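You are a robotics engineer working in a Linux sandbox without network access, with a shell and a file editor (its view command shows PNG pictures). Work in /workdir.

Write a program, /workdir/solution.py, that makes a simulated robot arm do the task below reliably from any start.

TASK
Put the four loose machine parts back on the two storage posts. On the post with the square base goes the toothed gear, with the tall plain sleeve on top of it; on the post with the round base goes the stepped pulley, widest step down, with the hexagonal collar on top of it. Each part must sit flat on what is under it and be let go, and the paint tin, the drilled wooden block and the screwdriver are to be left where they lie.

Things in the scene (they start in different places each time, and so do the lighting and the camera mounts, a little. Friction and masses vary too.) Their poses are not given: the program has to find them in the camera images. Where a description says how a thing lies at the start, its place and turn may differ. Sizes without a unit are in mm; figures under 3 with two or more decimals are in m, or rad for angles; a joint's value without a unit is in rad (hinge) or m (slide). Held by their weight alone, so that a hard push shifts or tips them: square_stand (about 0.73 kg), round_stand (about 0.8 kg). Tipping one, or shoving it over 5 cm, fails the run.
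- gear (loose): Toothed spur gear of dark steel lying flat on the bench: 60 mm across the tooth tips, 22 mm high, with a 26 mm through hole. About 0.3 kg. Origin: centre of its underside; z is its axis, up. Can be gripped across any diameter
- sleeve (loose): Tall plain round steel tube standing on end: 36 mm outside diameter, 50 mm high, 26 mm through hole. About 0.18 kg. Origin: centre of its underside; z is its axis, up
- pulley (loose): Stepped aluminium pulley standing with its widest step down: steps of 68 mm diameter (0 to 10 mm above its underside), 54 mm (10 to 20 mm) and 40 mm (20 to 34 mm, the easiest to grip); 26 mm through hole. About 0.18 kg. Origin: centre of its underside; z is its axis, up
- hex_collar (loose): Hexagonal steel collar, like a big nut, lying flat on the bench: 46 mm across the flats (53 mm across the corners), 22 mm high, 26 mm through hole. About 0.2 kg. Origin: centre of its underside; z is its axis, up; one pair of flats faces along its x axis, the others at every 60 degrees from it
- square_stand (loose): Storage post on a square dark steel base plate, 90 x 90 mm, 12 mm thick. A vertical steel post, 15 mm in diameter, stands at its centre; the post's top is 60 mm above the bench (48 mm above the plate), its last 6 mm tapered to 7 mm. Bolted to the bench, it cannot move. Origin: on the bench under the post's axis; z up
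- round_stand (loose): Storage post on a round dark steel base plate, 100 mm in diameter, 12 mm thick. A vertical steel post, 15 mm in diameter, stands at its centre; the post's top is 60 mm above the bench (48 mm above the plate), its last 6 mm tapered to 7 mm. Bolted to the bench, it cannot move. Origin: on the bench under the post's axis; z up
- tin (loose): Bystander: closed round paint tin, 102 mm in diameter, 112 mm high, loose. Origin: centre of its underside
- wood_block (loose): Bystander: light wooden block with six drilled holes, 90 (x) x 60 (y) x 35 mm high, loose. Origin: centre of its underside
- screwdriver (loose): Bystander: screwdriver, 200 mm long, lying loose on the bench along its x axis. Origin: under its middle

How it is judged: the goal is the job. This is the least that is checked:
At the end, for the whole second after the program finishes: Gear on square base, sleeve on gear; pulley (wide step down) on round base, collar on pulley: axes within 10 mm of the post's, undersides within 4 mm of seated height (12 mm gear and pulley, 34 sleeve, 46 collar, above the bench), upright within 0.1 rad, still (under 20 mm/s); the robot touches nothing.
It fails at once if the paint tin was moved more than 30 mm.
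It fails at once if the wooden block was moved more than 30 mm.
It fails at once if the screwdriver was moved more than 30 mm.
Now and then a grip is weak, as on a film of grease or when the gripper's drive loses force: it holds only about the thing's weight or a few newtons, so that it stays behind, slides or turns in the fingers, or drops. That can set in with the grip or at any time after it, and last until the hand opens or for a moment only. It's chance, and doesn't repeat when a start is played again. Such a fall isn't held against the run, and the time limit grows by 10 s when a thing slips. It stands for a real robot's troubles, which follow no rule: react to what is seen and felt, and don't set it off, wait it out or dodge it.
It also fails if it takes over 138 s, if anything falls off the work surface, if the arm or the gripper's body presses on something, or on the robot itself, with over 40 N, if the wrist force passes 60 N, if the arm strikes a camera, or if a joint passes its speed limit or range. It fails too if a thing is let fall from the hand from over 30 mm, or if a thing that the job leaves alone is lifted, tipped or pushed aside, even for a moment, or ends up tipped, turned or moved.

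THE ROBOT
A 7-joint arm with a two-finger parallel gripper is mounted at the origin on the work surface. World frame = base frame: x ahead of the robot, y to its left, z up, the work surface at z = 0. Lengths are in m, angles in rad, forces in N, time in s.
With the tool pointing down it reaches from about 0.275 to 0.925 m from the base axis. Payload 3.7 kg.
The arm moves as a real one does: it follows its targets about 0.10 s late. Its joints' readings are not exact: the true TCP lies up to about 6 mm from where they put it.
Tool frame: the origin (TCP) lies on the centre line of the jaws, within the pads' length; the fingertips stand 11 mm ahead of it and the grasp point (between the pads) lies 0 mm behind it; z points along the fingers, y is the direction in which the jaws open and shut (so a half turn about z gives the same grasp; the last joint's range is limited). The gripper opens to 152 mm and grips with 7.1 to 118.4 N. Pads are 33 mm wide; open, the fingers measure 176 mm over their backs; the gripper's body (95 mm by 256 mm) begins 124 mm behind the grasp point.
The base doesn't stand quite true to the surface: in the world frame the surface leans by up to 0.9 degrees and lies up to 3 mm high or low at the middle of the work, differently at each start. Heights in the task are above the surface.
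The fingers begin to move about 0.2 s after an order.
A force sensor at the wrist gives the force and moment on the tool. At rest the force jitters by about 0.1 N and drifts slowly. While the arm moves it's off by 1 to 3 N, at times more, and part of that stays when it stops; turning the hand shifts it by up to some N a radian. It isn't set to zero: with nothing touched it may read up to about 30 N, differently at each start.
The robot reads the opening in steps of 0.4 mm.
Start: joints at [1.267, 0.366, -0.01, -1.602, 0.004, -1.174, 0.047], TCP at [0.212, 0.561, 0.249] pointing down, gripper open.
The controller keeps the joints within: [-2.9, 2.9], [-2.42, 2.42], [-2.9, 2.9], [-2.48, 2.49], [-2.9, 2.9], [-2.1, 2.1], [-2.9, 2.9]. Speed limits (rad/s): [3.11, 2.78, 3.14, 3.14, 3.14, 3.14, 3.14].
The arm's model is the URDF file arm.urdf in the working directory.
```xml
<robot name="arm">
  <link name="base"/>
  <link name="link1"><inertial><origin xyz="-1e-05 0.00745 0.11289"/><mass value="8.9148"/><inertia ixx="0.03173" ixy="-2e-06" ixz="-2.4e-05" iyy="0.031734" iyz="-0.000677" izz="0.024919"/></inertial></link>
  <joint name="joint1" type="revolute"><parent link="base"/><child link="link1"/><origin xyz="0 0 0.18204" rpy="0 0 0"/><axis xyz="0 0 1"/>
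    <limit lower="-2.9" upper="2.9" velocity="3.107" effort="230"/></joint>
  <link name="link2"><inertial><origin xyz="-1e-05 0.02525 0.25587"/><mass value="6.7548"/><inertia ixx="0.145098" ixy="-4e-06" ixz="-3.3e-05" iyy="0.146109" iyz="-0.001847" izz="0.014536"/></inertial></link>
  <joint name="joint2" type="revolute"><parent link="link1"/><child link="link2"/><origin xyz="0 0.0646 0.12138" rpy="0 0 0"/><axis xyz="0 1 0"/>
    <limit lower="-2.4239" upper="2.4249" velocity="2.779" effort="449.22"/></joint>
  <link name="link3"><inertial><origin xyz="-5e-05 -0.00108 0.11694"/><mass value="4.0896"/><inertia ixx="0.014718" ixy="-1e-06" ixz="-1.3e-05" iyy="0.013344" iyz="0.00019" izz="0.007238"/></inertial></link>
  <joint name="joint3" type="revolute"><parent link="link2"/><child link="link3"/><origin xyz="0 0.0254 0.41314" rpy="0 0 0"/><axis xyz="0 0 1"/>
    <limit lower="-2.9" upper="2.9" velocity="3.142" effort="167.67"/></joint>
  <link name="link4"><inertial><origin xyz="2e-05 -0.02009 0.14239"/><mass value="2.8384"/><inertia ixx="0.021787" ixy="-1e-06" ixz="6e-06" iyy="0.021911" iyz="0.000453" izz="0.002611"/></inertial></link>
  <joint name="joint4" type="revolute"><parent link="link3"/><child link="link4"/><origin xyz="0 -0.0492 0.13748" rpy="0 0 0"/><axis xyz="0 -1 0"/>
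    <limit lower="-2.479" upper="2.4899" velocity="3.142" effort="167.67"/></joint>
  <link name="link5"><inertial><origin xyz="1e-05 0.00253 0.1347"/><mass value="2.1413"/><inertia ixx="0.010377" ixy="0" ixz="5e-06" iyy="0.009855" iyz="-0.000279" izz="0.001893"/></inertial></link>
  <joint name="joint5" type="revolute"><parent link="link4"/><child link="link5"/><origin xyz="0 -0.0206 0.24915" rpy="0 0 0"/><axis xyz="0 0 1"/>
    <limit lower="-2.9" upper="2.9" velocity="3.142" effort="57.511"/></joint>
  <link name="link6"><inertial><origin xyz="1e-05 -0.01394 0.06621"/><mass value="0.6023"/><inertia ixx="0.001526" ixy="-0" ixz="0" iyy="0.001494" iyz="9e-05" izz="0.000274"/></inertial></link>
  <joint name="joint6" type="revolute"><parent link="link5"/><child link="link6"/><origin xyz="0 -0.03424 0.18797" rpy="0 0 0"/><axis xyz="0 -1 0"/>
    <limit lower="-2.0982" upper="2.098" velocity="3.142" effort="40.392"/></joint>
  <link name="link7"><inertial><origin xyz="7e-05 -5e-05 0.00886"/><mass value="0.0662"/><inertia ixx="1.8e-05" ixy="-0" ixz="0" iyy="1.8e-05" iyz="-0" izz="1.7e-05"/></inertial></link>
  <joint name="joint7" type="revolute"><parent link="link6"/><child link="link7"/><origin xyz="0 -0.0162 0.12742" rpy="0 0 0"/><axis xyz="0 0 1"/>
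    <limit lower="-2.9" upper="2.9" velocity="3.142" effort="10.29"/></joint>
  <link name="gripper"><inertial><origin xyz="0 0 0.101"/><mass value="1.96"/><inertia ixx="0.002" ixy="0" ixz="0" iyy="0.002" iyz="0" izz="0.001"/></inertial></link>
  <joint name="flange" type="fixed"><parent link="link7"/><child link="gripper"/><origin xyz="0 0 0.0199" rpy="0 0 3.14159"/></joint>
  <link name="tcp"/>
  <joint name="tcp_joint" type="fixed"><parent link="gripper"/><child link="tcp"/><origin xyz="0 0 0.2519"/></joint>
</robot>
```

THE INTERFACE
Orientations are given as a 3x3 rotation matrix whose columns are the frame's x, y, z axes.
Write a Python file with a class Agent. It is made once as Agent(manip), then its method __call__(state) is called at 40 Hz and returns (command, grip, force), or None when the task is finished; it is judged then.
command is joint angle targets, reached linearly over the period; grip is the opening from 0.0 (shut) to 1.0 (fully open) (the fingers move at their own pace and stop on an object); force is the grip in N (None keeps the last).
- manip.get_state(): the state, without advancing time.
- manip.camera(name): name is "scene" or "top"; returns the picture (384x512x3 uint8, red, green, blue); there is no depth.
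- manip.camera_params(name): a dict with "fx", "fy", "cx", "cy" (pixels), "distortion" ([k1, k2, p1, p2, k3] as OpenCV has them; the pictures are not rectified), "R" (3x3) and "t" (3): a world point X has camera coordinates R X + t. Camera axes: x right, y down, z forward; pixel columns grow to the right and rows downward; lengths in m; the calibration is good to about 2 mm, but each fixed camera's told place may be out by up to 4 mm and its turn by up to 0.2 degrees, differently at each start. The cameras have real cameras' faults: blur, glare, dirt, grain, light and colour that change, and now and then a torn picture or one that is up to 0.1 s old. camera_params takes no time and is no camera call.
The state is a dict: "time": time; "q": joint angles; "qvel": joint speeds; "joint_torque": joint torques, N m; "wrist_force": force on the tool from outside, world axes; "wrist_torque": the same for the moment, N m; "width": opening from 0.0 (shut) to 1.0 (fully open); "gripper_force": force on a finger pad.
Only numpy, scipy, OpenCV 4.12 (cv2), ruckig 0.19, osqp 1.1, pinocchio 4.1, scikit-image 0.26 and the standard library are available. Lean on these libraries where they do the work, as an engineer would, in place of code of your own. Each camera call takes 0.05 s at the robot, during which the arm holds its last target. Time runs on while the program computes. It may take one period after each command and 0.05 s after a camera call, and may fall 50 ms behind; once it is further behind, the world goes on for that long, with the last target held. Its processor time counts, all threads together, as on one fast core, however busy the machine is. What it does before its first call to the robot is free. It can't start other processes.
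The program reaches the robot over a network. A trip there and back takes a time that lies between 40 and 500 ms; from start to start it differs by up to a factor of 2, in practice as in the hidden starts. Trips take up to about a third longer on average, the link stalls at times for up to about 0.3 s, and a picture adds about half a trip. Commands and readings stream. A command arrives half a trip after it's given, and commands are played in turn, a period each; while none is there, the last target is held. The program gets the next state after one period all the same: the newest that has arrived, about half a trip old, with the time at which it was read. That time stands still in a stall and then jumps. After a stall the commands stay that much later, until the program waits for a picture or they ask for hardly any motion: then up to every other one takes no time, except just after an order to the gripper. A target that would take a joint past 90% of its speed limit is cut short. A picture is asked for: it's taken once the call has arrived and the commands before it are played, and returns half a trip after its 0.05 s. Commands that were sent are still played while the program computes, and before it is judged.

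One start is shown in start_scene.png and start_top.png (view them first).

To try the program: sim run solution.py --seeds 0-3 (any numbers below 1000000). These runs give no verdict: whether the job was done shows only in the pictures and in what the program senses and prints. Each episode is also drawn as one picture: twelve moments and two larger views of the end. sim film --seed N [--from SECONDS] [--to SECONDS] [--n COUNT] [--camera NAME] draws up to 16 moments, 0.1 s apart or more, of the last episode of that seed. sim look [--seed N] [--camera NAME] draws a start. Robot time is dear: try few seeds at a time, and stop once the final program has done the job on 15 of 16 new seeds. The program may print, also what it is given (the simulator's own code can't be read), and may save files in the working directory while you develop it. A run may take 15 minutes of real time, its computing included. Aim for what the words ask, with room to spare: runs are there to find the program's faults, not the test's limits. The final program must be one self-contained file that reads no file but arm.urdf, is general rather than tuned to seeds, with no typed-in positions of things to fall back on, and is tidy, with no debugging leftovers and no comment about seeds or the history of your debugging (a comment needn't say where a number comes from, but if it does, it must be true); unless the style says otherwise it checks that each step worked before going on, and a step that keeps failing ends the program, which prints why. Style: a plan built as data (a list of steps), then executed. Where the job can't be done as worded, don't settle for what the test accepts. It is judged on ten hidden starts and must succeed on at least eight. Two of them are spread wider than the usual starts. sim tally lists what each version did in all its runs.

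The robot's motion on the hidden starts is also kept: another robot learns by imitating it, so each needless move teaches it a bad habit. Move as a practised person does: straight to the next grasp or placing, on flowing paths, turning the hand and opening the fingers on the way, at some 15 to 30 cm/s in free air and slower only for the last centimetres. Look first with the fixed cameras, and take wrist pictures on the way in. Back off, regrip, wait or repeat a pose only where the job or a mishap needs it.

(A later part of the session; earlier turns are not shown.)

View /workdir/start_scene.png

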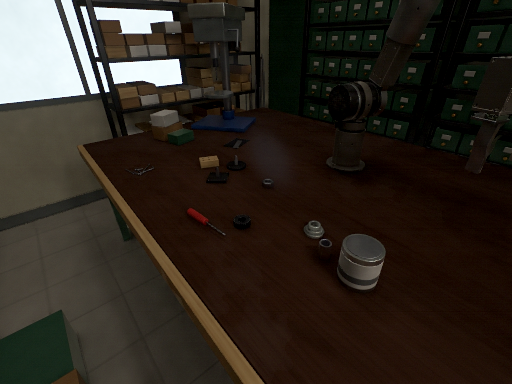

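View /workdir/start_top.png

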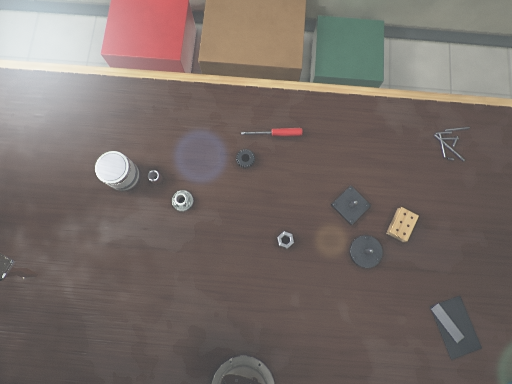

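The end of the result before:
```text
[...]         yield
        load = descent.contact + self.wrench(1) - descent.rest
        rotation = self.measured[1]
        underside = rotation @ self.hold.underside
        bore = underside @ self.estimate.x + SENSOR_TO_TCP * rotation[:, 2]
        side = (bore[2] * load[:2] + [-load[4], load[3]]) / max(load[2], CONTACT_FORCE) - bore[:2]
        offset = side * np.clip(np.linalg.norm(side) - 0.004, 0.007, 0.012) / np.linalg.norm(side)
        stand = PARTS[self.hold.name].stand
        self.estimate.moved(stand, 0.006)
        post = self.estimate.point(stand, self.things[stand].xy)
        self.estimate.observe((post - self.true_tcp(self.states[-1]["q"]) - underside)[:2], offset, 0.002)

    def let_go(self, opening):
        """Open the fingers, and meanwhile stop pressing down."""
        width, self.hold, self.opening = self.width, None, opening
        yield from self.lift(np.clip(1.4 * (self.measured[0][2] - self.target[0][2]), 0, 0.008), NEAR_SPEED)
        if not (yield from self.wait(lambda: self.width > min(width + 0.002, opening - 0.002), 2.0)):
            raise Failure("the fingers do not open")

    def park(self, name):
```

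```bash
cd /workdir && cat solution.py
```

```bash
cd /workdir && sim tally | tail -40; ls; ls pics | tail
```

```text
"""Put the gear and sleeve on the square stand's post, the pulley and collar on the round stand's.

Things are found by matching their known shapes in both fixed cameras. One Kalman filter holds
their places together with the errors of the cameras, the bench and the joint readings, and learns
from what the fingers feel. The plan is a list of steps; a step that fails is replaced by recovery
steps, and a part that keeps failing ends the program.
"""
import itertools
from collections import Counter, deque
from dataclasses import dataclass, replace
from functools import cached_property

import cv2
import numpy as np
import pinocchio as pin
from ruckig import InputParameter, Ruckig, Trajectory
from scipy import fft
from scipy.interpolate import BPoly, CubicSpline
from scipy.ndimage import gaussian_filter1d
from scipy.spatial.transform import Rotation

cv2.setNumThreads(1)

DT = 0.025
UP = np.array([0.0, 0.0, 1.0])
POINT_DOWN = np.diag([1.0, -1.0, -1.0])
FULL_OPENING, FINGERTIP, SENSOR_TO_TCP = 0.152, 0.011, 0.252
BORE_RADIUS, PLATE_TOP, POST_TOP = 0.013, 0.012, 0.060

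# The grip is light on purpose: the arm is stiff, and a part that meets something then slides
# between the pads well before the wrist's force limit is reached.
CARRY_FORCE, SET_DOWN_FORCE = 14.0, 9.0
CONTACT_FORCE, RUBBING_FORCE = 6.0, 1.0
FREE_SPEED, NEAR_SPEED, THREAD_SPEED, TOUCH_SPEED, CLOSING_SPEED = 0.28, 0.08, 0.03, 0.012, 0.06
ACCELERATION, BEND_ACCELERATION = 0.7, 1.6
GRASP_GAP, RELEASE_GAP, CLEARANCE = 0.014, 0.008, 0.018
OVERTRAVEL = 0.005  # how far past its expected seat a part is lowered in search of contact
MAX_TRIES = 5


@dataclass(frozen=True)
class Part:
    stand: str
    seat: float  # height of its underside once placed
    width: float  # between the pads
    hold: float  # height of the TCP above its underside


PARTS = {
    "gear": Part("square_stand", 0.012, 0.060, 0.020),
    "sleeve": Part("square_stand", 0.034, 0.036, 0.037),
    "pulley": Part("round_stand", 0.012, 0.040, 0.0355),
    "hex_collar": Part("round_stand", 0.046, 0.046, 0.020),
}
STANDS = ("square_stand", "round_stand")


class Mishap(Exception):
    """A step did not work; the steps named in remedy come before the part is tried again."""

    def __init__(self, reason, remedy=("find",)):
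        super().__init__(reason)
        self.remedy = remedy


class Failure(Exception):
    """The job cannot go on."""


# ---------------------------------------------------------------- shapes

def turn(yaw):
    return pin.exp3(yaw * UP)


def ngon(radius, n=24):
    """Regular polygon with a flat facing +x; the radius is measured to the flats."""
    angles = (np.arange(n) + 0.5) * 2 * np.pi / n
    return np.c_[np.cos(angles), np.sin(angles)] * radius / np.cos(np.pi / n)


def box(length, width, x=0.0):
    return ngon(0.5, 4) * (length, width) + (x, 0)


@dataclass(eq=False)
class Shape:
    """layers: prisms (outline, bottom, top), from the bench upwards.
    rims: (outline, height, brighter, contrast, greyer), weighting what is expected inside that edge.
    period: the turn after which the shape looks the same, 0 if it is round."""
    layers: list
    rims: list
    period: float = 0.0
    bored: bool = False

    @property
    def height(self):
        return self.layers[-1][2]

    @property
    def radius(self):
        return np.linalg.norm(self.rims[0][0], axis=1).max()

    @property
    def yaws(self):
        return np.arange(0, max(self.period, 0.1) - 1e-6, np.pi / 18)


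POST = [(ngon(0.0075), PLATE_TOP, 0.054), (ngon(0.005), 0.054, POST_TOP)]
POST_TIP = (ngon(0.005), 0.058, 0.4, 0, 0)
BORE = ngon(BORE_RADIUS)
# In the order in which they are looked for: the least easily mistaken first.
SHAPES = {
    "tin": Shape([(ngon(0.051), *band) for band in itertools.pairwise((0, 0.018, 0.040, 0.096, 0.112))],
                 [(ngon(0.051), 0.112, 1, 0, 1)]),
    "wood_block": Shape([(box(0.090, 0.060), 0, 0.035)], [(box(0.090, 0.060), 0.035, 1, 0, 0)], np.pi),
    "screwdriver": Shape([(box(0.100, 0.007, 0.100), 0.009, 0.016), (box(0.100, 0.026), 0.004, 0.022)],
                         [(box(0.100, 0.026), 0.012, 0, 0, -1), (box(0.040, 0.009, 0.075), 0.012, 0.2, 0, 0.3)],
                         2 * np.pi),
    "hex_collar": Shape([(ngon(0.023, 6), 0, 0.022)],
                        [(ngon(0.023, 6), 0.022, 1, 0, 0.7), (BORE, 0.022, -1, 0, 0)], np.pi / 3, bored=True),
    "pulley": Shape([(ngon(0.034), 0, 0.010), (ngon(0.027), 0.010, 0.020), (ngon(0.020), 0.020, 0.034)],
                    [(ngon(0.034), 0.012, 1, 0, 1), (BORE, 0.035, -1, 0, 0)], bored=True),
    "sleeve": Shape([(ngon(0.018), 0, 0.050)],
                    [(ngon(0.019), 0.050, 1, 0, 0.3), (ngon(0.012), 0.050, -1, 0, 0)], bored=True),
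    "gear": Shape([(ngon(0.029), 0, 0.022)],
                  [(ngon(0.029), 0.022, 0, 0.5, 1), (BORE, 0.022, -1, 0, 0)], bored=True),
    "round_stand": Shape([(ngon(0.050), 0, PLATE_TOP)] + POST, [(ngon(0.050), PLATE_TOP, 0, 0.7, 1), POST_TIP]),
    "square_stand": Shape([(ngon(0.045, 4), 0, PLATE_TOP)] + POST,
                          [(ngon(0.045, 4), PLATE_TOP, 0, 0.7, 1), POST_TIP], np.pi / 2),
}
FALLEN_SLEEVE = Shape([(box(0.050, 0.036), 0.012, 0.024), (box(0.050, 0.026), 0.024, 0.031),
                       (box(0.050, 0.012), 0.031, 0.036)],
                      [(box(0.050, 0.032), 0.022, 0, 0.5, 1)], np.pi)


def stacked(stand, names):
    """The shape of a stand with the named parts seated on it."""
    layers = stand.layers[:1] + [(outline, PARTS[name].seat + bottom, PARTS[name].seat + top)
                                 for name in names for outline, bottom, top in SHAPES[name].layers]
    top = layers[-1][2]
    bore = [(BORE, top, top)] if names else []
    return replace(stand, layers=layers + bore + [(o, max(low, top), high) for o, low, high in POST if high > top])


@dataclass
class Thing:
    shape: Shape
    xy: np.ndarray
    yaw: float
    z: float = 0.0  # of its underside, above the bench

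    def distance(self, points):
        """From each point to the thing, taking its layers as boxes or cylinders down to the bench."""
        local = (points - np.r_[self.xy, self.z]) @ turn(self.yaw)
        gaps = []
        for outline, _, top in self.shape.layers:
            if len(outline) == 4:
                excess = np.abs(local[..., :2] - outline.mean(0)) - np.ptp(outline, axis=0) / 2
                side = np.hypot(*np.moveaxis(excess.clip(0), -1, 0)) + excess.max(-1).clip(None, 0)
            else:
                side = np.hypot(local[..., 0], local[..., 1]) - np.hypot(*outline[0])
            gaps.append(np.maximum(side, local[..., 2] - top))
        return np.min(gaps, 0)


# ---------------------------------------------------------------- vision

CELL, GRID_ORIGIN, GRID = 0.003, np.array([0.17, -0.675]), (256, 450)
FINE_STEPS, WIDE_STEPS = (0.002, 0.001), (0.005, 0.004, 0.002)
CELLS = np.dstack([np.moveaxis(np.indices(GRID), 0, -1) * CELL + GRID_ORIGIN, np.zeros(GRID)]).astype(np.float32)


def paint(polygons, size, fine=4):
    """Per-pixel coverage of convex polygons, each painted over the ones before it."""
    labels = np.zeros((size[1] * fine, size[0] * fine), np.uint8)
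    for k, points in enumerate(polygons):
        hull = cv2.convexHull((((points + 0.5) * fine - 0.5) * 16).round().astype(np.int32))
        cv2.fillConvexPoly(labels, hull, k + 1, cv2.LINE_8, 4)
    return np.array([cv2.resize(cv2.compare(labels, k + 1, cv2.CMP_EQ), size, interpolation=cv2.INTER_AREA)
                     for k in range(len(polygons))], np.float32) / 255


def rim_filter(outline, yaw, half=40):
    """Spectrum of a filled outline on the grid, per unit of its perimeter."""
    points = (outline @ turn(yaw)[:2, :2].T / CELL).astype(np.float32)
    mask = np.zeros(GRID, np.float32)
    mask[:2 * half, :2 * half] = paint([points[:, ::-1] + half], (2 * half, 2 * half))[0]
    return fft.rfft2(np.roll(mask, (-half, -half), (0, 1)) / cv2.arcLength(points, True)).conj()


RIM_FILTERS = {shape: [[rim_filter(rim[0], yaw) for rim in shape.rims] for yaw in shape.yaws]
               for shape in (*SHAPES.values(), FALLEN_SLEEVE)}


@dataclass
class Sighting:
    """A shape fitted to one view; gain says how much better than bare bench it explains the pixels."""
    thing: Thing
    gain: float
    eye: np.ndarray


class View:
    """The mean of three pictures from one camera, less whatever only one of them shows, undistorted."""

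    def __init__(self, params, frames):
        K = np.array([[params["fx"], 0, params["cx"]], [0, params["fy"], params["cy"]], [0, 0, 1]])
        self.P = K @ np.c_[params["R"], params["t"]]
        self.eye = -np.transpose(params["R"]) @ params["t"]
        frames = np.array(frames, np.float32)
        median = frames.sum(0) - frames.max(0) - frames.min(0)
        self.rgb = cv2.undistort(frames.clip(median - 30, median + 30).mean(0), K, np.asarray(params["distortion"]))
        r, g, b = cv2.split(self.rgb + 20)
        redness = cv2.GaussianBlur(np.log(r / np.sqrt(g * b)), (0, 0), 0.8)
        self.features = cv2.merge([np.log(r + g + b), redness])
        self.spectra = {}

    def on_grid(self, image, z):
        """An image as it falls on the grid at height z."""
        to_world = np.array([[0, CELL, GRID_ORIGIN[0]], [CELL, 0, GRID_ORIGIN[1]], [0, 0, z], [0, 0, 1]])
        return cv2.warpPerspective(image, self.P @ to_world, GRID[::-1], None,
                                   cv2.INTER_LINEAR | cv2.WARP_INVERSE_MAP, cv2.BORDER_REPLICATE)

    @cached_property
    def glare(self):
        """For each grid cell, from 0 to 1, how far the picture is washed out around it."""
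        return ((cv2.blur(self.on_grid(self.rgb.min(2), 0.02), (25, 25)) - 205) / 30).clip(0, 1)

    def edges(self, z):
        """Spectra which, summed inside an outline at height z, give how much of it is an edge
        that is brighter inside, and how much one that is greyer inside."""
        if z not in self.spectra:
            plan = self.on_grid(self.features, z)
            gx, gy = cv2.Sobel(plan, -1, 0, 1), cv2.Sobel(plan, -1, 1, 0)
            size = cv2.magnitude(gx, gy)
            size = cv2.magnitude(size, 1.5 * cv2.blur(size, (37, 37))) + 1e-3
            divergence = (cv2.Sobel(gx / size, -1, 0, 1) + cv2.Sobel(gy / size, -1, 1, 0)) / 8
            self.spectra[z] = fft.rfft2(-divergence[..., 0]), fft.rfft2(divergence[..., 1])
        return self.spectra[z]

    def rim_scores(self, shape):
        """How well the shape's rims match (at most 1), for each of its trial yaws and each grid cell."""
        maps = []
        for filters in RIM_FILTERS[shape]:
            signed = unsigned = 0
            for (_, z, brighter, contrast, greyer), rim in zip(shape.rims, filters):
                light, grey = self.edges(z)
                signed = signed + rim * (brighter * light + greyer * grey)
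                if contrast:
                    unsigned = unsigned + contrast * np.abs(fft.irfft2(rim * light, GRID))
            maps.append(fft.irfft2(signed, GRID) + unsigned)
        return np.array(maps) / np.float32(sum(np.abs(rim[2:]).sum() for rim in shape.rims))

    def faces(self, thing, pose):
        """The thing's sides, tops and bore in pixels, from back to front, at a pose (x, y, yaw)."""
        P = self.P @ pin.SE3(turn(pose[2]), np.r_[pose[:2], thing.z]).homogeneous

        def ring(outline, z):
            pixels = outline @ P[:, :2].T + z * P[:, 2] + P[:, 3]
            return pixels[:, :2] / pixels[:, 2:]

        faces = []
        for outline, bottom, top in thing.shape.layers:
            lid = ring(outline, top)
            faces += [np.vstack([ring(outline, bottom), lid]), lid]
        return faces + [ring(BORE, thing.shape.height)] * thing.shape.bored

    def fit(self, thing, steps):
        """Shift and turn the thing until its faces, each of one free colour, best explain the picture."""
        pose = np.r_[thing.xy, thing.yaw]
        corners = np.vstack(self.faces(thing, pose))
        low, high = corners.min(0).astype(int) - 6, corners.max(0).astype(int) + 8
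        if low.min() < 0 or (high > self.rgb.shape[1::-1]).any():
            return Sighting(thing, 0.0, self.eye)

        def masks(at):
            return paint([face - low for face in self.faces(thing, at)], tuple(high - low))

        near = cv2.dilate(masks(pose).sum(0), cv2.getStructuringElement(cv2.MORPH_ELLIPSE, (9, 9))) > 0.5
        pixels = self.rgb[low[1]:high[1], low[0]:high[0]][near].astype(float)
        bench = np.c_[np.ones(len(pixels)), np.argwhere(near)]

        def misfit(basis):
            colours = np.linalg.solve(basis.T @ basis + 1e-3 * np.eye(basis.shape[1]), basis.T @ pixels)
            rest = pixels - basis @ colours
            return np.linalg.slogdet(rest.T @ rest / len(rest) + np.eye(3))[1]

        def cost(at):
            return misfit(np.column_stack([cv2.GaussianBlur(m, (5, 5), 0.6)[near] for m in masks(at)] + [bench]))

        for step in steps:
            for d in np.diag([step, step, step / thing.shape.radius])[:3 if thing.shape.period else 2]:
                before, here, after = cost(pose - d), cost(pose), cost(pose + d)
                pose += d * np.clip((before - after) / max(2 * (before - 2 * here + after), 1e-9), -1.2, 1.2)
        return Sighting(replace(thing, xy=pose[:2], yaw=pose[2]), misfit(bench) - cost(pose), self.eye)


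def fit_both(views, thing, top_steps=FINE_STEPS):
    top = views[0].fit(thing, top_steps)
    return top, views[1].fit(top.thing if top.gain > 1 else thing, WIDE_STEPS)


def evidence(sightings):
    top, scene = sightings
    return max(top.gain + 0.5 * scene.gain, scene.gain)


def clearest(sightings):
    top, scene = sightings
    return top if top.gain > min(scene.gain, 1.8) else scene


def detect(views, shape, likely):
    """The top and scene sightings of the best match to a shape, weighting the grid cells by likely."""
    top, scene = (view.rim_scores(shape) for view in views)
    glare = views[0].glare
    # The scene view is given 9 mm of slack for the cameras' disagreement, except where it has to stand in.
    score = (1 - glare) * top.max(0) + 1.3 * glare * scene.max(0) + 0.6 * cv2.dilate(scene.max(0), np.ones((7, 7)))
    score *= likely
    enough, found = 0.75 * score.max(), []
    while len(found) < 3 and score.max() >= enough:
        i, j = np.unravel_index(score.argmax(), GRID)
        yaw = shape.yaws[(top if glare[i, j] < 0.7 else scene)[:, i, j].argmax()]
        found.append(fit_both(views, Thing(shape, CELLS[i, j, :2].astype(float), yaw)))
        cv2.circle(score, (int(j), int(i)), round((shape.radius + 0.015) / CELL), 0, -1)
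    return max(found, key=evidence)


def survey(views):
    """Sightings of everything on the bench."""
    free, found = np.ones(GRID, bool), {}
    for name, shape in SHAPES.items():
        found[name] = detect(views, shape, free)
        free &= clearest(found[name]).thing.distance(CELLS) > 0.012
    return found


# ---------------------------------------------------------------- estimation
< truncated lines 340-868 >
...hether the joints can take the hand to a grasp and from there to the part's post."""
        pose = position, grasp.rotation
        q = self.arm.trace(self.q, Route(self.target, pose, self.rise_needed(), 0.04, 0.05))
        underside = grasp.rotation.T @ (grasp.underside_offset - grasp.tcp_offset)
        return q is not None and any(self.arm.trace(q, Route(pose, goal, 0.04, 0.05, 0.05)) is not None
                                     for goal in self.post_poses(name, grasp.upright, underside))

    def pick(self, name):
        part, thing = PARTS[name], self.things[name]
        opening = part.width + 2 * GRASP_GAP
        grasps = list(self.grasps(name))
        poses = [(np.r_[thing.xy, 0] + g.tcp_offset, g.rotation) for g in grasps]
        # Placing without turning the hand lets the errors at both ends cancel, so room at the post counts too.
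        at_post = np.array([hand_points(part.width + 2 * RELEASE_GAP) @ g.upright.T for g in grasps])
        room = clearance(at_post + np.r_[self.things[part.stand].xy, part.seat + part.hold], self.beside_post(name))
        order = self.rank(poses, opening, self.others(name), 50 * (CLEARANCE - room).clip(0))
        base = self.estimate.point(name, thing.xy)
        goals = ((self.aim(base + self.estimate.constant(grasps[k].tcp_offset), grasps[k].rotation), grasps[k].rotation)
                 for k in order if self.leads_to_post(name, grasps[k], poses[k][0]))
        fall = 0.04 if thing.shape is FALLEN_SLEEVE else thing.shape.height + FINGERTIP - part.hold + 0.012
        route = self.first_route(goals, self.rise_needed(), fall, opening)
        grasp = next(g for g in grasps if g.rotation is route.goal[1])
        self.force = CARRY_FORCE
        yield from self.follow(route, [(fall, 0, NEAR_SPEED)], opening)

        offset = yield from self.close(part.width)
        on_bench = self.wrench(2)[2] - self.wrench(60)[2] > 8 and self.width > part.width + 0.005
        on_lower_step = name == "pulley" and abs(self.width - 0.054) < 0.004
        if on_bench or on_lower_step:
            self.report(f"pick {name}: the fingertips are too low")
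            tcp = self.true_tcp(self.states[-1]["q"]) - base
            self.estimate.observe(tcp[2:], thing.z + FINGERTIP + (0.0185 if on_lower_step else 0), 0.0015)
            yield from self.let_go(opening)
            yield from self.lift(0.006, NEAR_SPEED)
            offset = yield from self.close(part.width)
        self.lost_at = self.measured[0]
        if abs(self.width - part.width) > 0.005:
            raise Mishap(f"the fingers closed to {1000 * self.width:.0f} mm")

        underside = base + self.estimate.constant(grasp.underside_offset)
        underside = grasp.rotation.T @ (underside - self.true_tcp(self.states[-1]["q"]))
        stood_free = clearance(np.r_[thing.xy, 0][None], self.others(name)) > thing.shape.radius + 0.005
        if offset is not None and stood_free and thing.shape is not FALLEN_SLEEVE:
            self.estimate.arm_moved()
            self.estimate.observe(underside[1:2], offset, 0.0012)
        underside[1] = 0  # the jaws have centred it
        self.hold = Hold(name, underside, grasp.upright, self.width)

    def close(self, width):
        """Close on a part. Returns how far off centre it stood along the jaws' axis, known from how far
        one pad pushed it before the other arrived, or None if that was not felt clearly."""
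        began = self.states[-1]["time"]
        for _ in range(round(2.0 / DT)):
            self.opening = self.opening - CLOSING_SPEED * DT if self.opening > width - 0.006 else 0.0
            yield
            if self.states[-1]["gripper_force"] > 0.6 * CARRY_FORCE or self.width < width - 0.01:
                break
        self.opening = 0.0
        states = [state for state in self.states if state["time"] >= began]
        widths = FULL_OPENING * np.array([state["width"] for state in states])
        moments = np.array([state["wrist_torque"] for state in states]) @ self.target[1][:, 0]
        first = np.argmax([state["gripper_force"] > 0.02 for state in states])
        if first < 4 or widths[first - 1] - widths[first] > 0.004:
            return None
        closed = max(self.width, width - 0.0005)
        pushing = moments[first:][widths[first:] > closed + 0.0008] - np.median(moments[first - 4:first])
        if not len(pushing):
            return 0.0
        if abs(pushing.mean()) < 0.025:
            return None
        return -np.sign(pushing.mean()) * (widths[first - 1:first + 1].mean() - closed) / 2

    def over_post(self, z, rotation):
        """The TCP target that puts the held part's underside on its post's axis at height z."""
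        stand = PARTS[self.hold.name].stand
        return self.aim(self.estimate.point(stand, self.things[stand].xy, z) - rotation @ self.hold.underside, rotation)

    def set_down(self, route, zones, depth=0.0):
        """Follow a route until the held part is stopped from below or the route runs out."""
        descent = Descent(self, route.goal[0], depth)
        yield from self.follow(route, zones, guard=descent)
        yield from self.wait(lambda: descent.feel() or self.measured[0][2] < descent.end[2] + 0.0007, 0.8)
        return descent

    def place(self, name):
        part, hold = PARTS[name], self.hold
        depth = POST_TOP - part.seat
        tip = OVERTRAVEL + depth
        zones = [(tip + 0.006, tip - 0.009, THREAD_SPEED), (tip, 0, NEAR_SPEED), (OVERTRAVEL + 0.003, 0, TOUCH_SPEED)]
        rotations = [rotation for _, rotation in self.post_poses(name, hold.upright, hold.underside @ self.estimate.x)]
        rise = self.rise_needed() - 0.006
        for _ in range(2):
            goals = ((self.over_post(part.seat - OVERTRAVEL, rotation), rotation) for rotation in rotations)
            route = self.first_route(goals, rise, tip + 0.016, hold.width)
            rotation = route.goal[1]
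            self.force = CARRY_FORCE
            descent = yield from self.set_down(route, zones, depth)
            felt, height = descent.contact is not None, self.measured[0][2] - descent.seat
            if not felt or height < np.clip(depth - 0.016, 0.007, 0.020):
                break  # too low for the post to be anywhere but in the bore
            self.report(f"place {name}: it landed on the post's tip")
            yield from self.feel_for_post(descent)
            rotations, rise = [rotation], max(descent.tip + 0.016 - self.target[0][2], 0.005)
        else:
            raise Mishap("it will not go onto the post", ("park", "find"))

        slipped = self.dropped()
        yield from self.let_go(part.width + 2 * RELEASE_GAP)
        self.lost_at = self.measured[0]
        self.put_on_post(name)
        if slipped or not felt or height > 0.012:
            raise Mishap("it was not felt to sit at its height")
        self.placed.add(name)

    def feel_for_post(self, descent):
        """The held part has landed on its post's tip: the moment tells on which side of the bore."""
        yield
        load = descent.contact + self.wrench(1) - descent.rest
        rotation = self.measured[1]
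        underside = rotation @ self.hold.underside
        bore = underside @ self.estimate.x + SENSOR_TO_TCP * rotation[:, 2]
        side = (bore[2] * load[:2] + [-load[4], load[3]]) / max(load[2], CONTACT_FORCE) - bore[:2]
        offset = side * np.clip(np.linalg.norm(side) - 0.004, 0.007, 0.012) / np.linalg.norm(side)
        stand = PARTS[self.hold.name].stand
        self.estimate.moved(stand, 0.006)
        post = self.estimate.point(stand, self.things[stand].xy)
        self.estimate.observe((post - self.true_tcp(self.states[-1]["q"]) - underside)[:2], offset, 0.002)

    def let_go(self, opening):
        """Open the fingers, and meanwhile stop pressing down."""
        width, self.hold, self.opening = self.width, None, opening
        yield from self.lift(np.clip(1.4 * (self.measured[0][2] - self.target[0][2]), 0, 0.008), NEAR_SPEED)
        if not (yield from self.wait(lambda: self.width > min(width + 0.002, opening - 0.002), 2.0)):
            raise Failure("the fingers do not open")

    def park(self, name):
        """Set the held part down on free bench nearby, where it can be seen and gripped afresh."""
        position, rotation = self.target
        spots = CELLS[::6, ::6].reshape(-1, 3).astype(float)
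        spots = spots[(np.abs(np.linalg.norm(spots, axis=1) - 0.55) < 0.2)
                      & (clearance(spots[:, None], self.others(name)) > 0.085)]
        spot = min(spots, key=lambda xy: np.linalg.norm(xy - position))[:2]
        goal = self.estimate.constant(np.r_[spot, -OVERTRAVEL]) + UP[:, None] * self.estimate.point(name, spot)
        end = self.aim(goal - rotation @ self.hold.underside, rotation)
        route = self.first_route([(end, rotation)], 0.015, 0.04, self.hold.width)
        yield from self.set_down(route, [(0.03, 0, THREAD_SPEED), (OVERTRAVEL + 0.003, 0, TOUCH_SPEED)])
        yield from self.let_go(PARTS[name].width + 2 * GRASP_GAP)
        self.lost_at, self.things[name] = self.measured[0], Thing(SHAPES[name], spot, 0.0)

    def find(self, name):
        """Find a part after a mishap: by a glance if it has just stayed behind, else with the arm out of the way."""
        yield from self.let_go(max(self.opening, self.width + 0.010))
        if (yield from self.glance(name)):
            return
        searched = np.zeros(GRID, bool)
        for _ in range(3):
            yield from self.stand_aside(searched)
            views = self.take_views()
            visible = ~self.arm.hides(self.q, views[0].eye, CELLS)
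            searched |= visible
            loose = self.detect_loose(name, views, visible)
            if self.shows_on_post(name, views) and evidence(loose) < 3.0:
                self.put_on_post(name)
                self.placed.add(name)
                return
            if self.accept(name, loose):
                break
        else:
            raise Failure(f"the {name} is not to be seen lying in a way that can be gripped")
        for other in PARTS:  # it may have knocked a neighbour as it fell
            gaps = np.linalg.norm([self.lost_at[:2], self.things[name].xy] - self.things[other].xy, axis=1)
            if other != name and other not in self.placed and gaps.min() < 0.09:
                self.accept(other, self.detect_loose(other, views, visible))

    def glance(self, name):
        """True if the part never left the bench and the scene camera shows it standing there."""
        thing = self.things[name]
        clear = thing.shape.height + FINGERTIP + 0.015
        stayed = np.linalg.norm(self.lost_at[:2] - thing.xy) < 0.03 and self.lost_at[2] < clear + 0.01
        if not stayed or thing.z > 0 or thing.shape is FALLEN_SLEEVE or self.target[0][2] < clear:
            return False
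        yield from self.settle()
        sighting = self.take_views(["scene"])[0].fit(thing, WIDE_STEPS)
        if sighting.gain < np.clip(0.8 * self.scene_gains[name], 1.2, 2.4):
            return False
        self.estimate.moved(name, 0.005)
        self.estimate.see(name, 1, sighting)
        thing.xy = self.estimate.place(name)
        return True

    def stand_aside(self, searched):
        """Take the shortest move after which the cameras see the unsearched bench around the mishap."""
        cells = CELLS[::12, ::12]
        distance = np.linalg.norm(cells[..., :2] - self.lost_at[:2], axis=-1)
        weights = np.exp(-(distance / 0.1) ** 2) + 0.05 * np.exp(-(distance / 0.3) ** 2)
        weights[searched[::12, ::12]] *= 0.01
        eyes = [-np.transpose(p["R"]) @ p["t"] for p in map(self.manip.camera_params, ("top", "scene"))]
        position, rotation = self.target
        level = turn(np.arctan2(rotation[0, 1], -rotation[1, 1])) @ POINT_DOWN
        options = []
        for azimuth, radius in itertools.product(np.linspace(-1.3, 1.3, 14), (0.40, 0.55)):
            heading = turn(azimuth - np.arctan2(position[1], position[0]))
            goal = turn(azimuth) @ [radius, 0, 0.18], heading @ level
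            q = self.arm.reach(self.q, *goal)
            if q is not None:
                hidden = self.arm.hides(q, eyes[0], cells) + 0.5 * self.arm.hides(q, eyes[1], cells)
                options.append((10 * np.average(hidden, weights=weights) + np.linalg.norm(goal[0] - position), goal))
        goals = [goal for _, goal in sorted(options, key=lambda option: option[0])]
        rise = max(self.rise_needed(), 0.08 - position[2], 0.005)
        yield from self.follow(self.first_route(goals, rise, 0.0, self.opening))
        yield from self.settle()

    def detect_loose(self, name, views, visible):
        """The best sightings of a part lying anywhere but on its post: on the bench, on a plate or leaning on one."""
        likely = visible & (np.linalg.norm(CELLS[..., :2] - self.things[PARTS[name].stand].xy, axis=-1) > 0.022)
        for thing in self.others(name, *STANDS):
            likely &= thing.distance(CELLS) > 0.010
        likely = likely / (1 + np.sum((CELLS[..., :2] - self.lost_at[:2]) ** 2, -1))
        shapes = [SHAPES[name]] + [FALLEN_SLEEVE] * (name == "sleeve")
        sightings = max((detect(views, shape, likely) for shape in shapes), key=evidence)
        thing = clearest(sightings).thing
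        off_plate = clearance(np.r_[thing.xy, 0][None], [self.things[stand] for stand in STANDS])
        if off_plate > thing.shape.radius - 0.004:
            return sightings
        return fit_both(views, replace(thing, z=PLATE_TOP if off_plate < 0 else PLATE_TOP / 2))

    def accept(self, name, sightings):
        """Take convincing sightings as a part's new place."""
        convincing = evidence(sightings) > 2.3
        if convincing:
            self.estimate.moved(name, 1.0)
            self.record(name, sightings)
        return convincing

    def shows_on_post(self, name, views):
        """Whether a part is seen seated, judged from how well it fits there and from how much better
        its stand fits with it than without. Also renews the stand's place."""
        stand, under = PARTS[name].stand, self.under(name)
        thing = self.things[stand]
        bare, loaded = (fit_both(views, replace(thing, shape=stacked(thing.shape, names)), WIDE_STEPS)
                        for names in (under, under + [name]))
        best = max(bare, loaded, key=evidence)
        if best[0].gain > 2.5:
            self.estimate.moved(stand, 0.01)
            self.estimate.see(stand, 0, best[0])
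            thing.xy = self.estimate.place(stand)
        alone = views[0].fit(Thing(SHAPES[name], loaded[0].thing.xy, 0.0, PARTS[name].seat), WIDE_STEPS)
        return alone.gain + sum(max(a.gain - b.gain, -0.3) for a, b in zip(loaded, bare)) > 0.8

    def withdraw(self, _):
        if self.rise_needed() > 0:
            yield from self.lift(self.rise_needed() + 0.03, 0.2)
        yield from self.settle()
```

```text
version 1, dev/collect.py: 24 runs, on seeds 0-23; peak wrist force 0 N, highest fall 0 mm, largest shift of a thing to be left alone 0 mm
version 2, dev/probe.py: 2 runs, on seeds 0-1; peak wrist force 60 N, highest fall 0 mm, largest shift of a thing to be left alone 0 mm
version 3, dev/dbg.py: 4 runs, on seeds 0-3; peak wrist force 19 N, highest fall 0 mm, largest shift of a thing to be left alone 0 mm
version 4, dev/dbg.py: 8 runs, on seeds 4-11; peak wrist force 20 N, highest fall 0 mm, largest shift of a thing to be left alone 0 mm
version 5, dev/dbg.py: 3 runs, on seeds 12-14; peak wrist force 44 N, highest fall 21 mm, largest shift of a thing to be left alone 0 mm
version 6, dev/dbg.py: 3 runs, on seeds 15-17; peak wrist force 60 N, highest fall 2 mm, largest shift of a thing to be left alone 1 mm
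version 7, dev/dbg.py: 3 runs, on seeds 15-17; peak wrist force 24 N, highest fall 0 mm, largest shift of a thing to be left alone 0 mm
version 8, dev/dbg.py: 3 runs, on seeds 18-20; peak wrist force 17 N, highest fall 12 mm, largest shift of a thing to be left alone 0 mm
version 9, dev/dbg.py: 1 runs, on seeds 17; peak wrist force 22 N, highest fall 1 mm, largest shift of a thing to be left alone 0 mm
The program as it stands hasn't run.
arm.urdf
data
dev
logs
pics
solution.py
start_scene.png
start_top.png
film_44_17.png
film_47_15.png
film_47_16.png
film_47_17.png
film_50_18.png
film_50_19.png
film_50_20.png
film_51_17.png
look_1.png
part_0_16.png
```

```bash
cd /workdir && sed -n 338,620p solution.py
```

```bash
cd /workdir && sed -n 620,872p solution.py
```

```text

# ---------------------------------------------------------------- estimation

class Estimate:
    """Kalman filter over the camera mounts' errors, the bench plane, the joint offsets and the things'
    places. Quantities are handled as rows that multiply the state, whose first entry is a constant 1."""
    CAMERAS, BENCH, JOINTS = (slice(1, 7), slice(7, 13)), slice(13, 16), slice(16, 23)

    def __init__(self, middle):
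        self.middle = middle
        self.places = {name: slice(23 + 2 * k, 25 + 2 * k) for k, name in enumerate(SHAPES)}
        sigma = np.r_[0, ([0.002] * 3 + [0.0017] * 3) * 2, 0.002, 0.007, 0.007, [0.002] * 7, [1] * 2 * len(SHAPES)]
        self.P = np.diag(sigma ** 2)
        self.x = np.eye(len(sigma))[0]

    def constant(self, vector):
        rows = np.zeros((len(vector), len(self.x)))
        rows[:, 0] = vector
        return rows

    def place(self, name):
        return self.x[self.places[name]].copy()

    def point(self, name, xy, z=0.0):
        """The point on a thing's axis z above the bench; xy is roughly where the thing is."""
        rows = self.constant(z * UP)
        rows[:2, self.places[name]] = np.eye(2)
        rows[2, self.BENCH] = 1, *(xy - self.middle)
        return rows

    def tcp(self, position, jacobian):
        """Where the TCP truly is when the joints' readings put it at position."""
        rows = self.constant(position)
        rows[:, self.JOINTS] = jacobian[:3]
        return rows

    def observe(self, rows, measured, sigma):
        """Take in a measurement, trusting it less the more surprising it is."""
        error = measured - rows @ self.x
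        spread = rows @ self.P @ rows.T + sigma ** 2 * np.eye(len(rows))
        spread *= max(1, error @ np.linalg.solve(spread, error) / 9)
        gain = self.P @ rows.T @ np.linalg.inv(spread)
        self.x = self.x + gain @ error
        self.P = self.P - gain @ spread @ gain.T

    def see(self, name, camera, sighting):
        thing = sighting.thing
        z = thing.z + thing.shape.rims[0][1]
        ray = np.r_[thing.xy, z] - sighting.eye
        rows = self.point(name, thing.xy)
        rows[:, self.CAMERAS[camera]] = np.c_[np.eye(3), -pin.skew(ray)]
        sigma = (0.0005, 0.001)[camera] * (1 + np.exp(2 * (2.2 - sighting.gain)))
        if name not in (*PARTS, *STANDS) or thing.shape is FALLEN_SLEEVE:
            sigma *= 3  # their shapes are modelled only roughly
        self.observe(np.c_[np.eye(2), -ray[:2] / ray[2]] @ rows, thing.xy, sigma)

    def arm_moved(self):
        """The joints' errors are not quite the same in every pose."""
        self.P[self.JOINTS, self.JOINTS] += 0.0008 ** 2 * np.eye(7)

    def moved(self, name, sigma):
        """The thing may have shifted by about sigma."""
        self.P[self.places[name], self.places[name]] += sigma ** 2 * np.eye(2)


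# ---------------------------------------------------------------- kinematics and paths

class Arm:
    def __init__(self):
        self.model = pin.buildModelFromUrdf("arm.urdf")
        self.data = self.model.createData()
        self.frame = self.model.getFrameId("tcp")

    def pose(self, q):
        pin.framesForwardKinematics(self.model, self.data, q)
        return self.data.oMf[self.frame].translation.copy(), self.data.oMf[self.frame].rotation.copy()

    def jacobian(self, q):
        return pin.computeFrameJacobian(self.model, self.data, q, self.frame, pin.LOCAL_WORLD_ALIGNED)

    def solve(self, q, position, rotation, iterations=3):
        """Joint angles for a pose, from a guess nearby. Joint 3 stays put, which keeps the elbow up."""
        for _ in range(iterations):
            p, R = self.pose(q)
            J = self.jacobian(q) * [1, 1, 0, 1, 1, 1, 1]
            error = np.r_[position - p, pin.log3(rotation @ R.T)]
            q = q + np.linalg.solve(J.T @ J + 1e-5 * np.eye(7), J.T @ error).clip(-0.4, 0.4)
        return q

    def reach(self, q, position, rotation):
        """As solve, for a pose far from the guess; None if it is out of range."""
        q = self.solve(q, position, rotation, 12)
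        reached = np.linalg.norm(self.pose(q)[0] - position) < 1e-3
        return q if reached and self.within_limits(q) else None

    def trace(self, q, route):
        """The joint angles at the end of a route, or None if a joint would leave its range or whip round."""
        for s in np.linspace(0, route.length, 40):
            previous, q = q, self.solve(q, *route.pose(s))
            wrist_straight = q[5] > -0.2
            if wrist_straight or not self.within_limits(q) or np.abs(q - previous).max() > 7 * route.length / 39:
                return None
        return q

    def within_limits(self, q):
        return bool(np.all(np.abs(q) < self.model.upperPositionLimit - 0.045))

    def hides(self, q, eye, points):
        """Which of the points the arm, taken as a chain of balls, hides from a camera."""
        p, R = self.pose(q)
        joints = [self.data.oMi[k].translation for k in (2, 4, 6)] + [p - 0.17 * R[:, 2]]
        balls = [(centre, 0.11) for a, b in itertools.pairwise(joints) for centre in np.linspace(a, b, 5)]
        rays = points - eye
        rays = rays / np.linalg.norm(rays, axis=-1, keepdims=True)
        hidden = np.zeros(points.shape[:-1], bool)
        for centre, radius in balls + [(joints[-1], 0.14), (p - 0.04 * R[:, 2], 0.06)]:
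            hidden |= rays @ (centre - eye) > np.sqrt(max(np.sum((centre - eye) ** 2) - radius ** 2, 0))
        return hidden


def hand_points(opening):
    """Points on the fingers, the gripper's body and the wrist, in the tool frame."""
    fingers = [(x * half_width, side * (opening / 2 + y * thickness), z)
               for z, half_width, thickness in ((FINGERTIP, 0.0165, 0.012), (-0.02, 0.018, 0.014),
                                                (-0.05, 0.022, 0.020), (-0.085, 0.024, 0.020))
               for side in (-1, 1) for x in (-1, 0, 1) for y in (0, 1)]
    body = [(x, y, z) for x in (-0.048, 0.048) for y in np.linspace(-0.128, 0.128, 7) for z in (-0.124, -0.18, -0.24)]
    wrist = [(x, 0, z) for x in (-0.06, 0.06) for z in (-0.30, -0.36)]
    return np.array(fingers + body + wrist)


def clearance(points, things):
    """The least distance to any thing, over the last axis but one of points."""
    return np.min([thing.distance(points).min(-1) for thing in things], 0)


class Route:
    """Straight up, over in one arc while the hand turns, and straight down. Its length counts turning too."""

    def __init__(self, start, goal, rise, fall, arch):
        (p0, self.R0), (p1, R1) = start, goal
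        self.rotation_vector = pin.log3(R1 @ self.R0.T)
        a, b = p0 + rise * UP, p1 + fall * UP
        over_b = b + arch * UP
        over_a = a + arch * UP if rise else a + [0.3, 0.3, 0] * (b - a) + max(over_b[2] - a[2], 0) * UP
        controls = np.c_[[a, (a + over_a) / 2, over_a, over_b, (b + over_b) / 2, b], [0, 0, 0, 1, 1, 1]]
        arc = BPoly(controls[:, None], [0, 1])(np.linspace(0, 1, 60))
        radii = np.linalg.norm(arc[:, :2], axis=1)
        shortfall = max(min(0.37, radii[0], radii[-1]) - radii.min(), 0)
        arc[:, :2] *= (1 + shortfall * 4 * arc[:, 3] * (1 - arc[:, 3]) / radii)[:, None]
        samples = np.vstack([np.linspace(np.r_[p0, 0], arc[0], int(np.ceil(rise / 0.003)), endpoint=False), arc,
                             np.linspace(arc[-1], np.r_[p1, 1], int(np.ceil(fall / 0.002)) + 1)[1:]])
        metric = np.array([1, 1, 1, 0.2 * np.linalg.norm(self.rotation_vector)])
        s = np.r_[0, np.cumsum(np.linalg.norm(np.diff(samples, axis=0) * metric, axis=1) + 1e-9)]
        self.curve = CubicSpline(s, samples)
        self.goal, self.length, self.rise, self.fall = goal, s[-1], rise, fall

    def pose(self, s):
        sample = self.curve(s)
        return sample[:3], pin.exp3(sample[3] * self.rotation_vector) @ self.R0

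    def sweep(self, points):
        """Tool-frame points at even steps along the arc."""
        samples = self.curve(np.linspace(self.rise, self.length - self.fall, 36))
        R = Rotation.from_rotvec(samples[:, 3:] * self.rotation_vector).as_matrix() @ self.R0
        return points @ R.transpose(0, 2, 1) + samples[:, None, :3]

    def schedule(self, zones):
        """Distance along the route at each tick. The speed rises once and falls once, low enough for the
        bends, and keeps to the zones (from, to, speed), which are given as distances before the end."""
        s = np.linspace(0, self.length, int(self.length / 0.0005) + 3)
        bend = np.linalg.norm(self.curve(s, 2)[:, :3], axis=1)
        limit = np.sqrt(BEND_ACCELERATION / (bend + 1e-6)).clip(0.06, FREE_SPEED)
        crest = np.abs(self.curve(s)[:, 3] - 0.5).argmin()
        limit[:crest] = np.minimum.accumulate(limit[:crest][::-1])[::-1]
        limit[crest:] = np.minimum.accumulate(limit[crest:])
        for far, near, speed in zones:
            inside = (self.length - s <= far) & (self.length - s >= near)
            limit[inside] = np.minimum(limit[inside], speed)
        limit[[0, -1]] = 0
        gained = 2 * ACCELERATION * s
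        squared = np.minimum.accumulate(limit ** 2 - gained) + gained
        speed = np.sqrt((np.minimum.accumulate((squared + gained)[::-1])[::-1] - gained).clip(0))
        times = np.r_[0, np.cumsum(2 * np.diff(s) / (speed[1:] + speed[:-1]))]
        ticks = np.arange(-3 * DT, times[-1] + 4 * DT, DT)
        return gaussian_filter1d(np.interp(ticks, times, s), 1.8, mode="nearest", radius=3)


# ---------------------------------------------------------------- the plan and its execution

@dataclass(frozen=True)
class Step:
    action: str
    part: str = ""


@dataclass
class Grasp:
    """A way to grip a part. The offsets are from the bench under the part's middle."""
    rotation: np.ndarray
    upright: np.ndarray  # the tool rotation that then holds the part upright
    tcp_offset: np.ndarray
    underside_offset: np.ndarray


@dataclass
class Hold:
    """How a part sits in the hand."""
    name: str
    underside: np.ndarray  # centre of its underside in the tool frame, as rows of the estimate
    upright: np.ndarray  # a tool rotation that holds it upright
    width: float


class Descent:
    """Guards a held part on its way down to the TCP position end, which is OVERTRAVEL below its seat,
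    over a post that stands depth above that seat. It feels for contact from below, gives way when the
    post pushes sideways, and keeps the target from running ahead of the arm where contact is likely."""

    def __init__(self, agent, end, depth=0.0):
        self.agent, self.end, self.depth = agent, end, depth
        self.seat = end[2] + OVERTRAVEL
        self.tip = self.seat + depth
        self.was_above = False
        self.rest = self.contact = None
        self.sidestep, self.direction = np.zeros(3), np.zeros(3)
        self.steps, self.ticks_since_step = 0, np.inf

    def room(self):
        """How much lower the target may go now, so that the link's delay cannot turn into force."""
        z = self.agent.measured[0][2]
        above_seat = min(z, self.seat + 0.0025) - 0.002
        above_tip = min(z, self.tip + 0.001) - 0.0055 - 2 * max(self.tip - 0.005 - z, 0)
        return max(self.agent.target[0][2] - max(above_seat, above_tip), 0)

    def feel(self):
        """True once the part has been stopped from below."""
        agent = self.agent
        position = agent.measured[0]
        self.was_above |= position[2] > self.tip + 0.008
        lined_up = np.linalg.norm((position - self.end - self.sidestep)[:2]) < 0.007
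        if self.contact is not None or not (self.was_above and lined_up):
            return self.contact is not None
        if self.rest is None or position[2] > self.tip + 0.003:
            self.rest = agent.wrench(7)
        if agent.wrench(1)[2] - self.rest[2] > CONTACT_FORCE:
            self.rest = agent.wrench(7)
            self.contact = agent.wrench(1) - self.rest
            return True
        if self.depth and position[2] < self.tip:
            moment = (agent.wrench(3) - self.rest)[3:]
            self.give_way(np.cross(UP, moment) / SENSOR_TO_TCP)
        if agent.target[0][2] < min(self.tip - 0.003, self.seat + 0.024):
            agent.force = SET_DOWN_FORCE
        return False

    def give_way(self, push):
        """Step 3 mm with a sideways push, then allow for the arm's lag before judging again."""
        self.ticks_since_step += 1
        if np.linalg.norm(push) > RUBBING_FORCE and self.ticks_since_step > 16 and self.steps < 2:
            self.direction = push / np.linalg.norm(push)
            self.steps, self.ticks_since_step = self.steps + 1, 0
        if self.ticks_since_step < 6:
            self.sidestep += 0.0005 * self.direction


def make_plan(things, start):
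    """Pick and place each part, the lower one of a stack first, in the order with the least travel."""
    def stackable(order):
        return all(PARTS[a].seat < PARTS[b].seat for a, b in itertools.combinations(order, 2)
                   if PARTS[a].stand == PARTS[b].stand)

    def travel(order):
        stops = [start] + [things[name].xy for part in order for name in (part, PARTS[part].stand)]
        return np.linalg.norm(np.diff(stops, axis=0), axis=1).sum()

    order = min(filter(stackable, itertools.permutations(PARTS)), key=travel)
    return [Step(action, part) for part in order for action in ("pick", "place")] + [Step("withdraw")]


class Agent:
    def __init__(self, manip):
        self.manip = manip
```

```text
        self.manip = manip
        self.arm = Arm()
        self.states = deque(maxlen=60)
        self.q = None
        self.opening, self.force = FULL_OPENING, CARRY_FORCE
        self.things, self.scene_gains, self.placed = {}, {}, set()
        self.estimate = self.hold = self.lost_at = None
        self.tries = Counter()
        self.script = self.run()

    def __call__(self, state):
        if not self.states or state["time"] > self.states[-1]["time"]:
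            self.states.append(state)
        try:
            next(self.script)
        except StopIteration:
            return None
        return self.q, self.opening / FULL_OPENING, self.force

    def run(self):
        self.q = np.array(self.states[-1]["q"])
        try:
            self.look_around()
            plan = deque(make_plan(self.things, self.target[0][:2]))
            while plan:
                step = plan.popleft()
                if step.part in self.placed:
                    continue
                try:
                    yield from getattr(self, step.action)(step.part)
                except Mishap as mishap:
                    self.report(f"{step.action} {step.part}: {mishap}")
                    self.tries[step.part] += 1
                    if self.tries[step.part] >= MAX_TRIES:
                        raise Failure(f"the {step.part} keeps failing: {mishap}") from mishap
                    again = [Step(action, step.part) for action in (*mishap.remedy, "pick", "place")]
                    plan = deque(again + [later for later in plan if later.part != step.part])
            print("All four parts are on their posts.")
        except Failure as failure:
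            print(f"Stopped: {failure}.")

    def report(self, text):
        print(f"{self.states[-1]['time']:.1f} s, {text}")

    # ---- readings

    @property
    def target(self):
        return self.arm.pose(self.q)

    @property
    def measured(self):
        return self.arm.pose(self.states[-1]["q"])

    @property
    def width(self):
        return self.states[-1]["width"] * FULL_OPENING

    def wrench(self, count):
        """Median wrist force and moment over the latest readings."""
        return np.median([np.r_[s["wrist_force"], s["wrist_torque"]] for s in list(self.states)[-count:]], 0)

    def true_tcp(self, q):
        return self.estimate.tcp(self.arm.pose(q)[0], self.arm.jacobian(q))

    def dropped(self):
        slack = all(state["gripper_force"] < 0.05 for state in list(self.states)[-8:])
        return self.hold is not None and (self.width < self.hold.width - 0.005 or slack)

    def others(self, *names):
        return [thing for name, thing in self.things.items() if name not in names]

    def under(self, name):
        """The parts already on a part's post."""
        return [other for other in self.placed if PARTS[other].stand == PARTS[name].stand]

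    def beside_post(self, name):
        return self.others(name, PARTS[name].stand, *self.under(name))

    def put_on_post(self, name):
        self.things[name] = Thing(SHAPES[name], self.things[PARTS[name].stand].xy, 0.0, PARTS[name].seat)

    def take_views(self, cameras=("top", "scene")):
        return [View(self.manip.camera_params(name), [self.manip.camera(name) for _ in range(3)]) for name in cameras]

    def record(self, name, sightings):
        """Take a thing's top and scene sightings into the estimate."""
        for camera, sighting in enumerate(sightings):
            self.estimate.see(name, camera, sighting)
        self.things[name] = replace(clearest(sightings).thing)
        self.scene_gains[name] = sightings[1].gain
        for known, thing in self.things.items():
            if known not in self.placed:
                thing.xy = self.estimate.place(known)

    def look_around(self):
        for _ in range(3):
            found = survey(self.take_views())
            unseen = [name for name in (*PARTS, *STANDS) if evidence(found[name]) < 1.0]
            if not unseen:
                break
        else:
            raise Failure(f"the cameras do not show the {unseen[0]}")
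        self.estimate = Estimate(np.mean([top.thing.xy for top, _ in found.values()], 0))
        for name in sorted(found, key=lambda name: -found[name][1].gain):
            self.record(name, found[name])

    # ---- motion

    def wait(self, done, timeout):
        for _ in range(round(timeout / DT)):
            if done():
                return True
            yield
        return False

    def carried_points(self):
        """Rims of the held part, in the tool frame."""
        rims = [np.insert(outline[::max(len(outline) // 8, 1)], 2, z, axis=1)
                for outline, *heights in SHAPES[self.hold.name].layers for z in heights]
        return np.vstack(rims) @ self.hold.upright + self.hold.underside @ self.estimate.x

    def aim(self, goal, rotation):
        """The target that brings the true TCP to goal (rows of the estimate), or None if out of reach."""
        position = goal @ self.estimate.x
        q = self.arm.reach(self.q, position, rotation)
        return None if q is None else 2 * position - self.true_tcp(q) @ self.estimate.x

    def plan_route(self, goal, rise, fall, opening):
        """The lowest route to goal that keeps clear of everything, or None if there is none for the joints."""
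        start = self.target
        points = hand_points(opening)
        if self.hold:
            points = np.vstack([points, self.carried_points()])
        # What is under the hand at either end is passed closely by design; the rest gets a wider berth.
        things = self.others(self.hold and self.hold.name)
        berths = [0.010 if min(np.linalg.norm(thing.xy - end[0][:2]) for end in (start, goal)) < 0.03 else CLEARANCE
                  for thing in things]
        arch = np.clip(0.25 * np.linalg.norm((goal[0] - start[0])[:2]), 0.004, 0.06)
        best = None
        for extra_rise, extra_fall in sorted(itertools.product((0, 0.012, 0.03, 0.06, 0.10), repeat=2), key=sum):
            route = Route(start, goal, rise + extra_rise, fall + extra_fall, arch)
            swept = route.sweep(points)
            spare = min(thing.distance(swept).min() - berth for thing, berth in zip(things, berths))
            if best is None or spare > best[0] + 0.002:
                best = spare, route
            if spare >= 0:
                break
        spare, route = best
        return route if spare > -CLEARANCE and self.arm.trace(self.q, route) is not None else None

    def first_route(self, goals, rise, fall, opening):
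        """A route to the first of the goals that can be reached."""
        for goal in goals:
            route = goal[0] is not None and self.plan_route(goal, rise, fall, opening)
            if route:
                return route
        raise Failure("the arm cannot get to where it has to go")

    def follow(self, route, zones=(), opening=None, guard=None):
        """Move along a route. Ends at once if the guard feels contact, and brakes if the held part is lost.
        Given an opening, the fingers take it once they are clear, and are told to close just before the end."""
        schedule = route.schedule(zones)
        ticks = np.arange(len(schedule))
        s, tick, rate = 0.0, 0.0, 1.0
        for _ in range(len(schedule) + round(4.0 / DT)):
            if tick >= ticks[-1] or rate <= 0:
                break
            tick += rate
            if guard and s > route.length - route.fall:
                tick = min(tick, np.interp(s + guard.room(), schedule, ticks))
            s = np.interp(tick, ticks, schedule)
            position, rotation = route.pose(s)
            self.q = self.arm.solve(self.q, position + (guard.sidestep if guard else 0), rotation)
            if opening and s >= route.rise:
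                self.opening = opening - CLOSING_SPEED * DT * max(tick + 8 - len(schedule), 0)
            yield
            if rate == 1 and self.dropped():
                self.lost_at = self.measured[0]
            if rate < 1 or self.dropped():
                rate -= DT / 0.3
            elif guard and guard.feel():
                return
        if rate < 1:
            self.hold = None
            raise Mishap("it slipped out of the fingers")

    def lift(self, height, speed):
        position, rotation = self.target
        move, trajectory = InputParameter(1), Trajectory(1)
        move.target_position, move.max_velocity = [height], [speed]
        move.max_acceleration, move.max_jerk = [ACCELERATION], [10.0]
        Ruckig(1).calculate(move, trajectory)
        for t in np.arange(DT, trajectory.duration + DT, DT):
            self.q = self.arm.solve(self.q, position + trajectory.at_time(t)[0][0] * UP, rotation)
            yield

    def settle(self):
        yield from self.wait(lambda: np.linalg.norm(self.measured[0] - self.target[0]) < 0.003, 1.0)

    def rise_needed(self):
        """How far the open hand has to go straight up to be above whatever is between or beside its fingers."""
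        position, rotation = self.target
        lowest = (hand_points(self.width) @ rotation[2]).min() + position[2]
        tops = [thing.z + thing.shape.height for thing in self.things.values()
                if np.linalg.norm(thing.xy - position[:2]) < 0.03]
        return max(max(tops, default=0) + 0.014 - lowest, 0)

    # ---- steps

    def grasps(self, name):
        """From above with the jaws across any diameter, or a pair of flats. A fallen sleeve is taken with the
        hand leaning, so that a quarter turn to lean the other way stands the sleeve up."""
        thing, current = self.things[name], self.target[1]
        if thing.shape is FALLEN_SLEEVE:
            for lean, end, flip in itertools.product(np.radians((45, 25)), (0, np.pi), (0, np.pi)):
                along, across = turn(thing.yaw + end).T[:2]
                rotation = pin.exp3(-lean * across) @ turn(thing.yaw + flip) @ POINT_DOWN
                height = thing.z + 0.0075 - (hand_points(0) @ rotation[2]).min()
                yield Grasp(rotation, pin.exp3(np.pi / 2 * across) @ rotation,
                            height * UP - 0.004 * along, (thing.z + 0.018) * UP + 0.025 * along)
            return
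        if thing.shape.period:
            yaws = thing.yaw + np.pi / 2 + np.arange(6) * np.pi / 3
        else:
            yaws = np.arctan2(current[1, 0], current[0, 0]) + np.arange(24) * np.pi / 12
        for yaw in yaws:
            rotation = turn(yaw) @ POINT_DOWN
            yield Grasp(rotation, rotation, (thing.z + PARTS[name].hold) * UP, thing.z * UP)

    def rank(self, poses, opening, things, penalties=0):
        """Indices of the hand's poses, the best first, for room, little turning and an unwound last joint.
        Poses that are cramped while others are not are left out."""
        positions, rotations = map(np.array, zip(*poses))
        room = clearance(hand_points(opening) @ rotations.transpose(0, 2, 1) + positions[:, None], things)
        turning = Rotation.from_matrix(rotations @ self.target[1].T).magnitude()
        wound = -np.sum(positions[:, :2] * rotations[:, :2, 0], 1) / np.linalg.norm(positions[:, :2], axis=1)
        cost = 150 * (CLEARANCE - room).clip(0) + 0.3 * turning + wound.clip(0) + penalties
        return [k for k in np.argsort(cost) if room[k] > min(room.max() - 0.003, 0.007)]

    def post_poses(self, name, upright, underside):
        """Rough poses of the hand with a part seated, the best first; underside is in the tool frame."""
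        seat = np.r_[self.things[PARTS[name].stand].xy, PARTS[name].seat]
        rotations = [turn(k * np.pi / 12) @ upright for k in range(24)]
        poses = [(seat - rotation @ underside, rotation) for rotation in rotations]
        return [poses[k] for k in self.rank(poses, PARTS[name].width + 2 * RELEASE_GAP, self.beside_post(name))]

    def leads_to_post(self, name, grasp, position):
        """Whether the joints can take the hand to a grasp and from there to the part's post."""
        pose = position, grasp.rotation
        q = self.arm.trace(self.q, Route(self.target, pose, self.rise_needed(), 0.04, 0.05))
        underside = grasp.rotation.T @ (grasp.underside_offset - grasp.tcp_offset)
        return q is not None and any(self.arm.trace(q, Route(pose, goal, 0.04, 0.05, 0.05)) is not None
```

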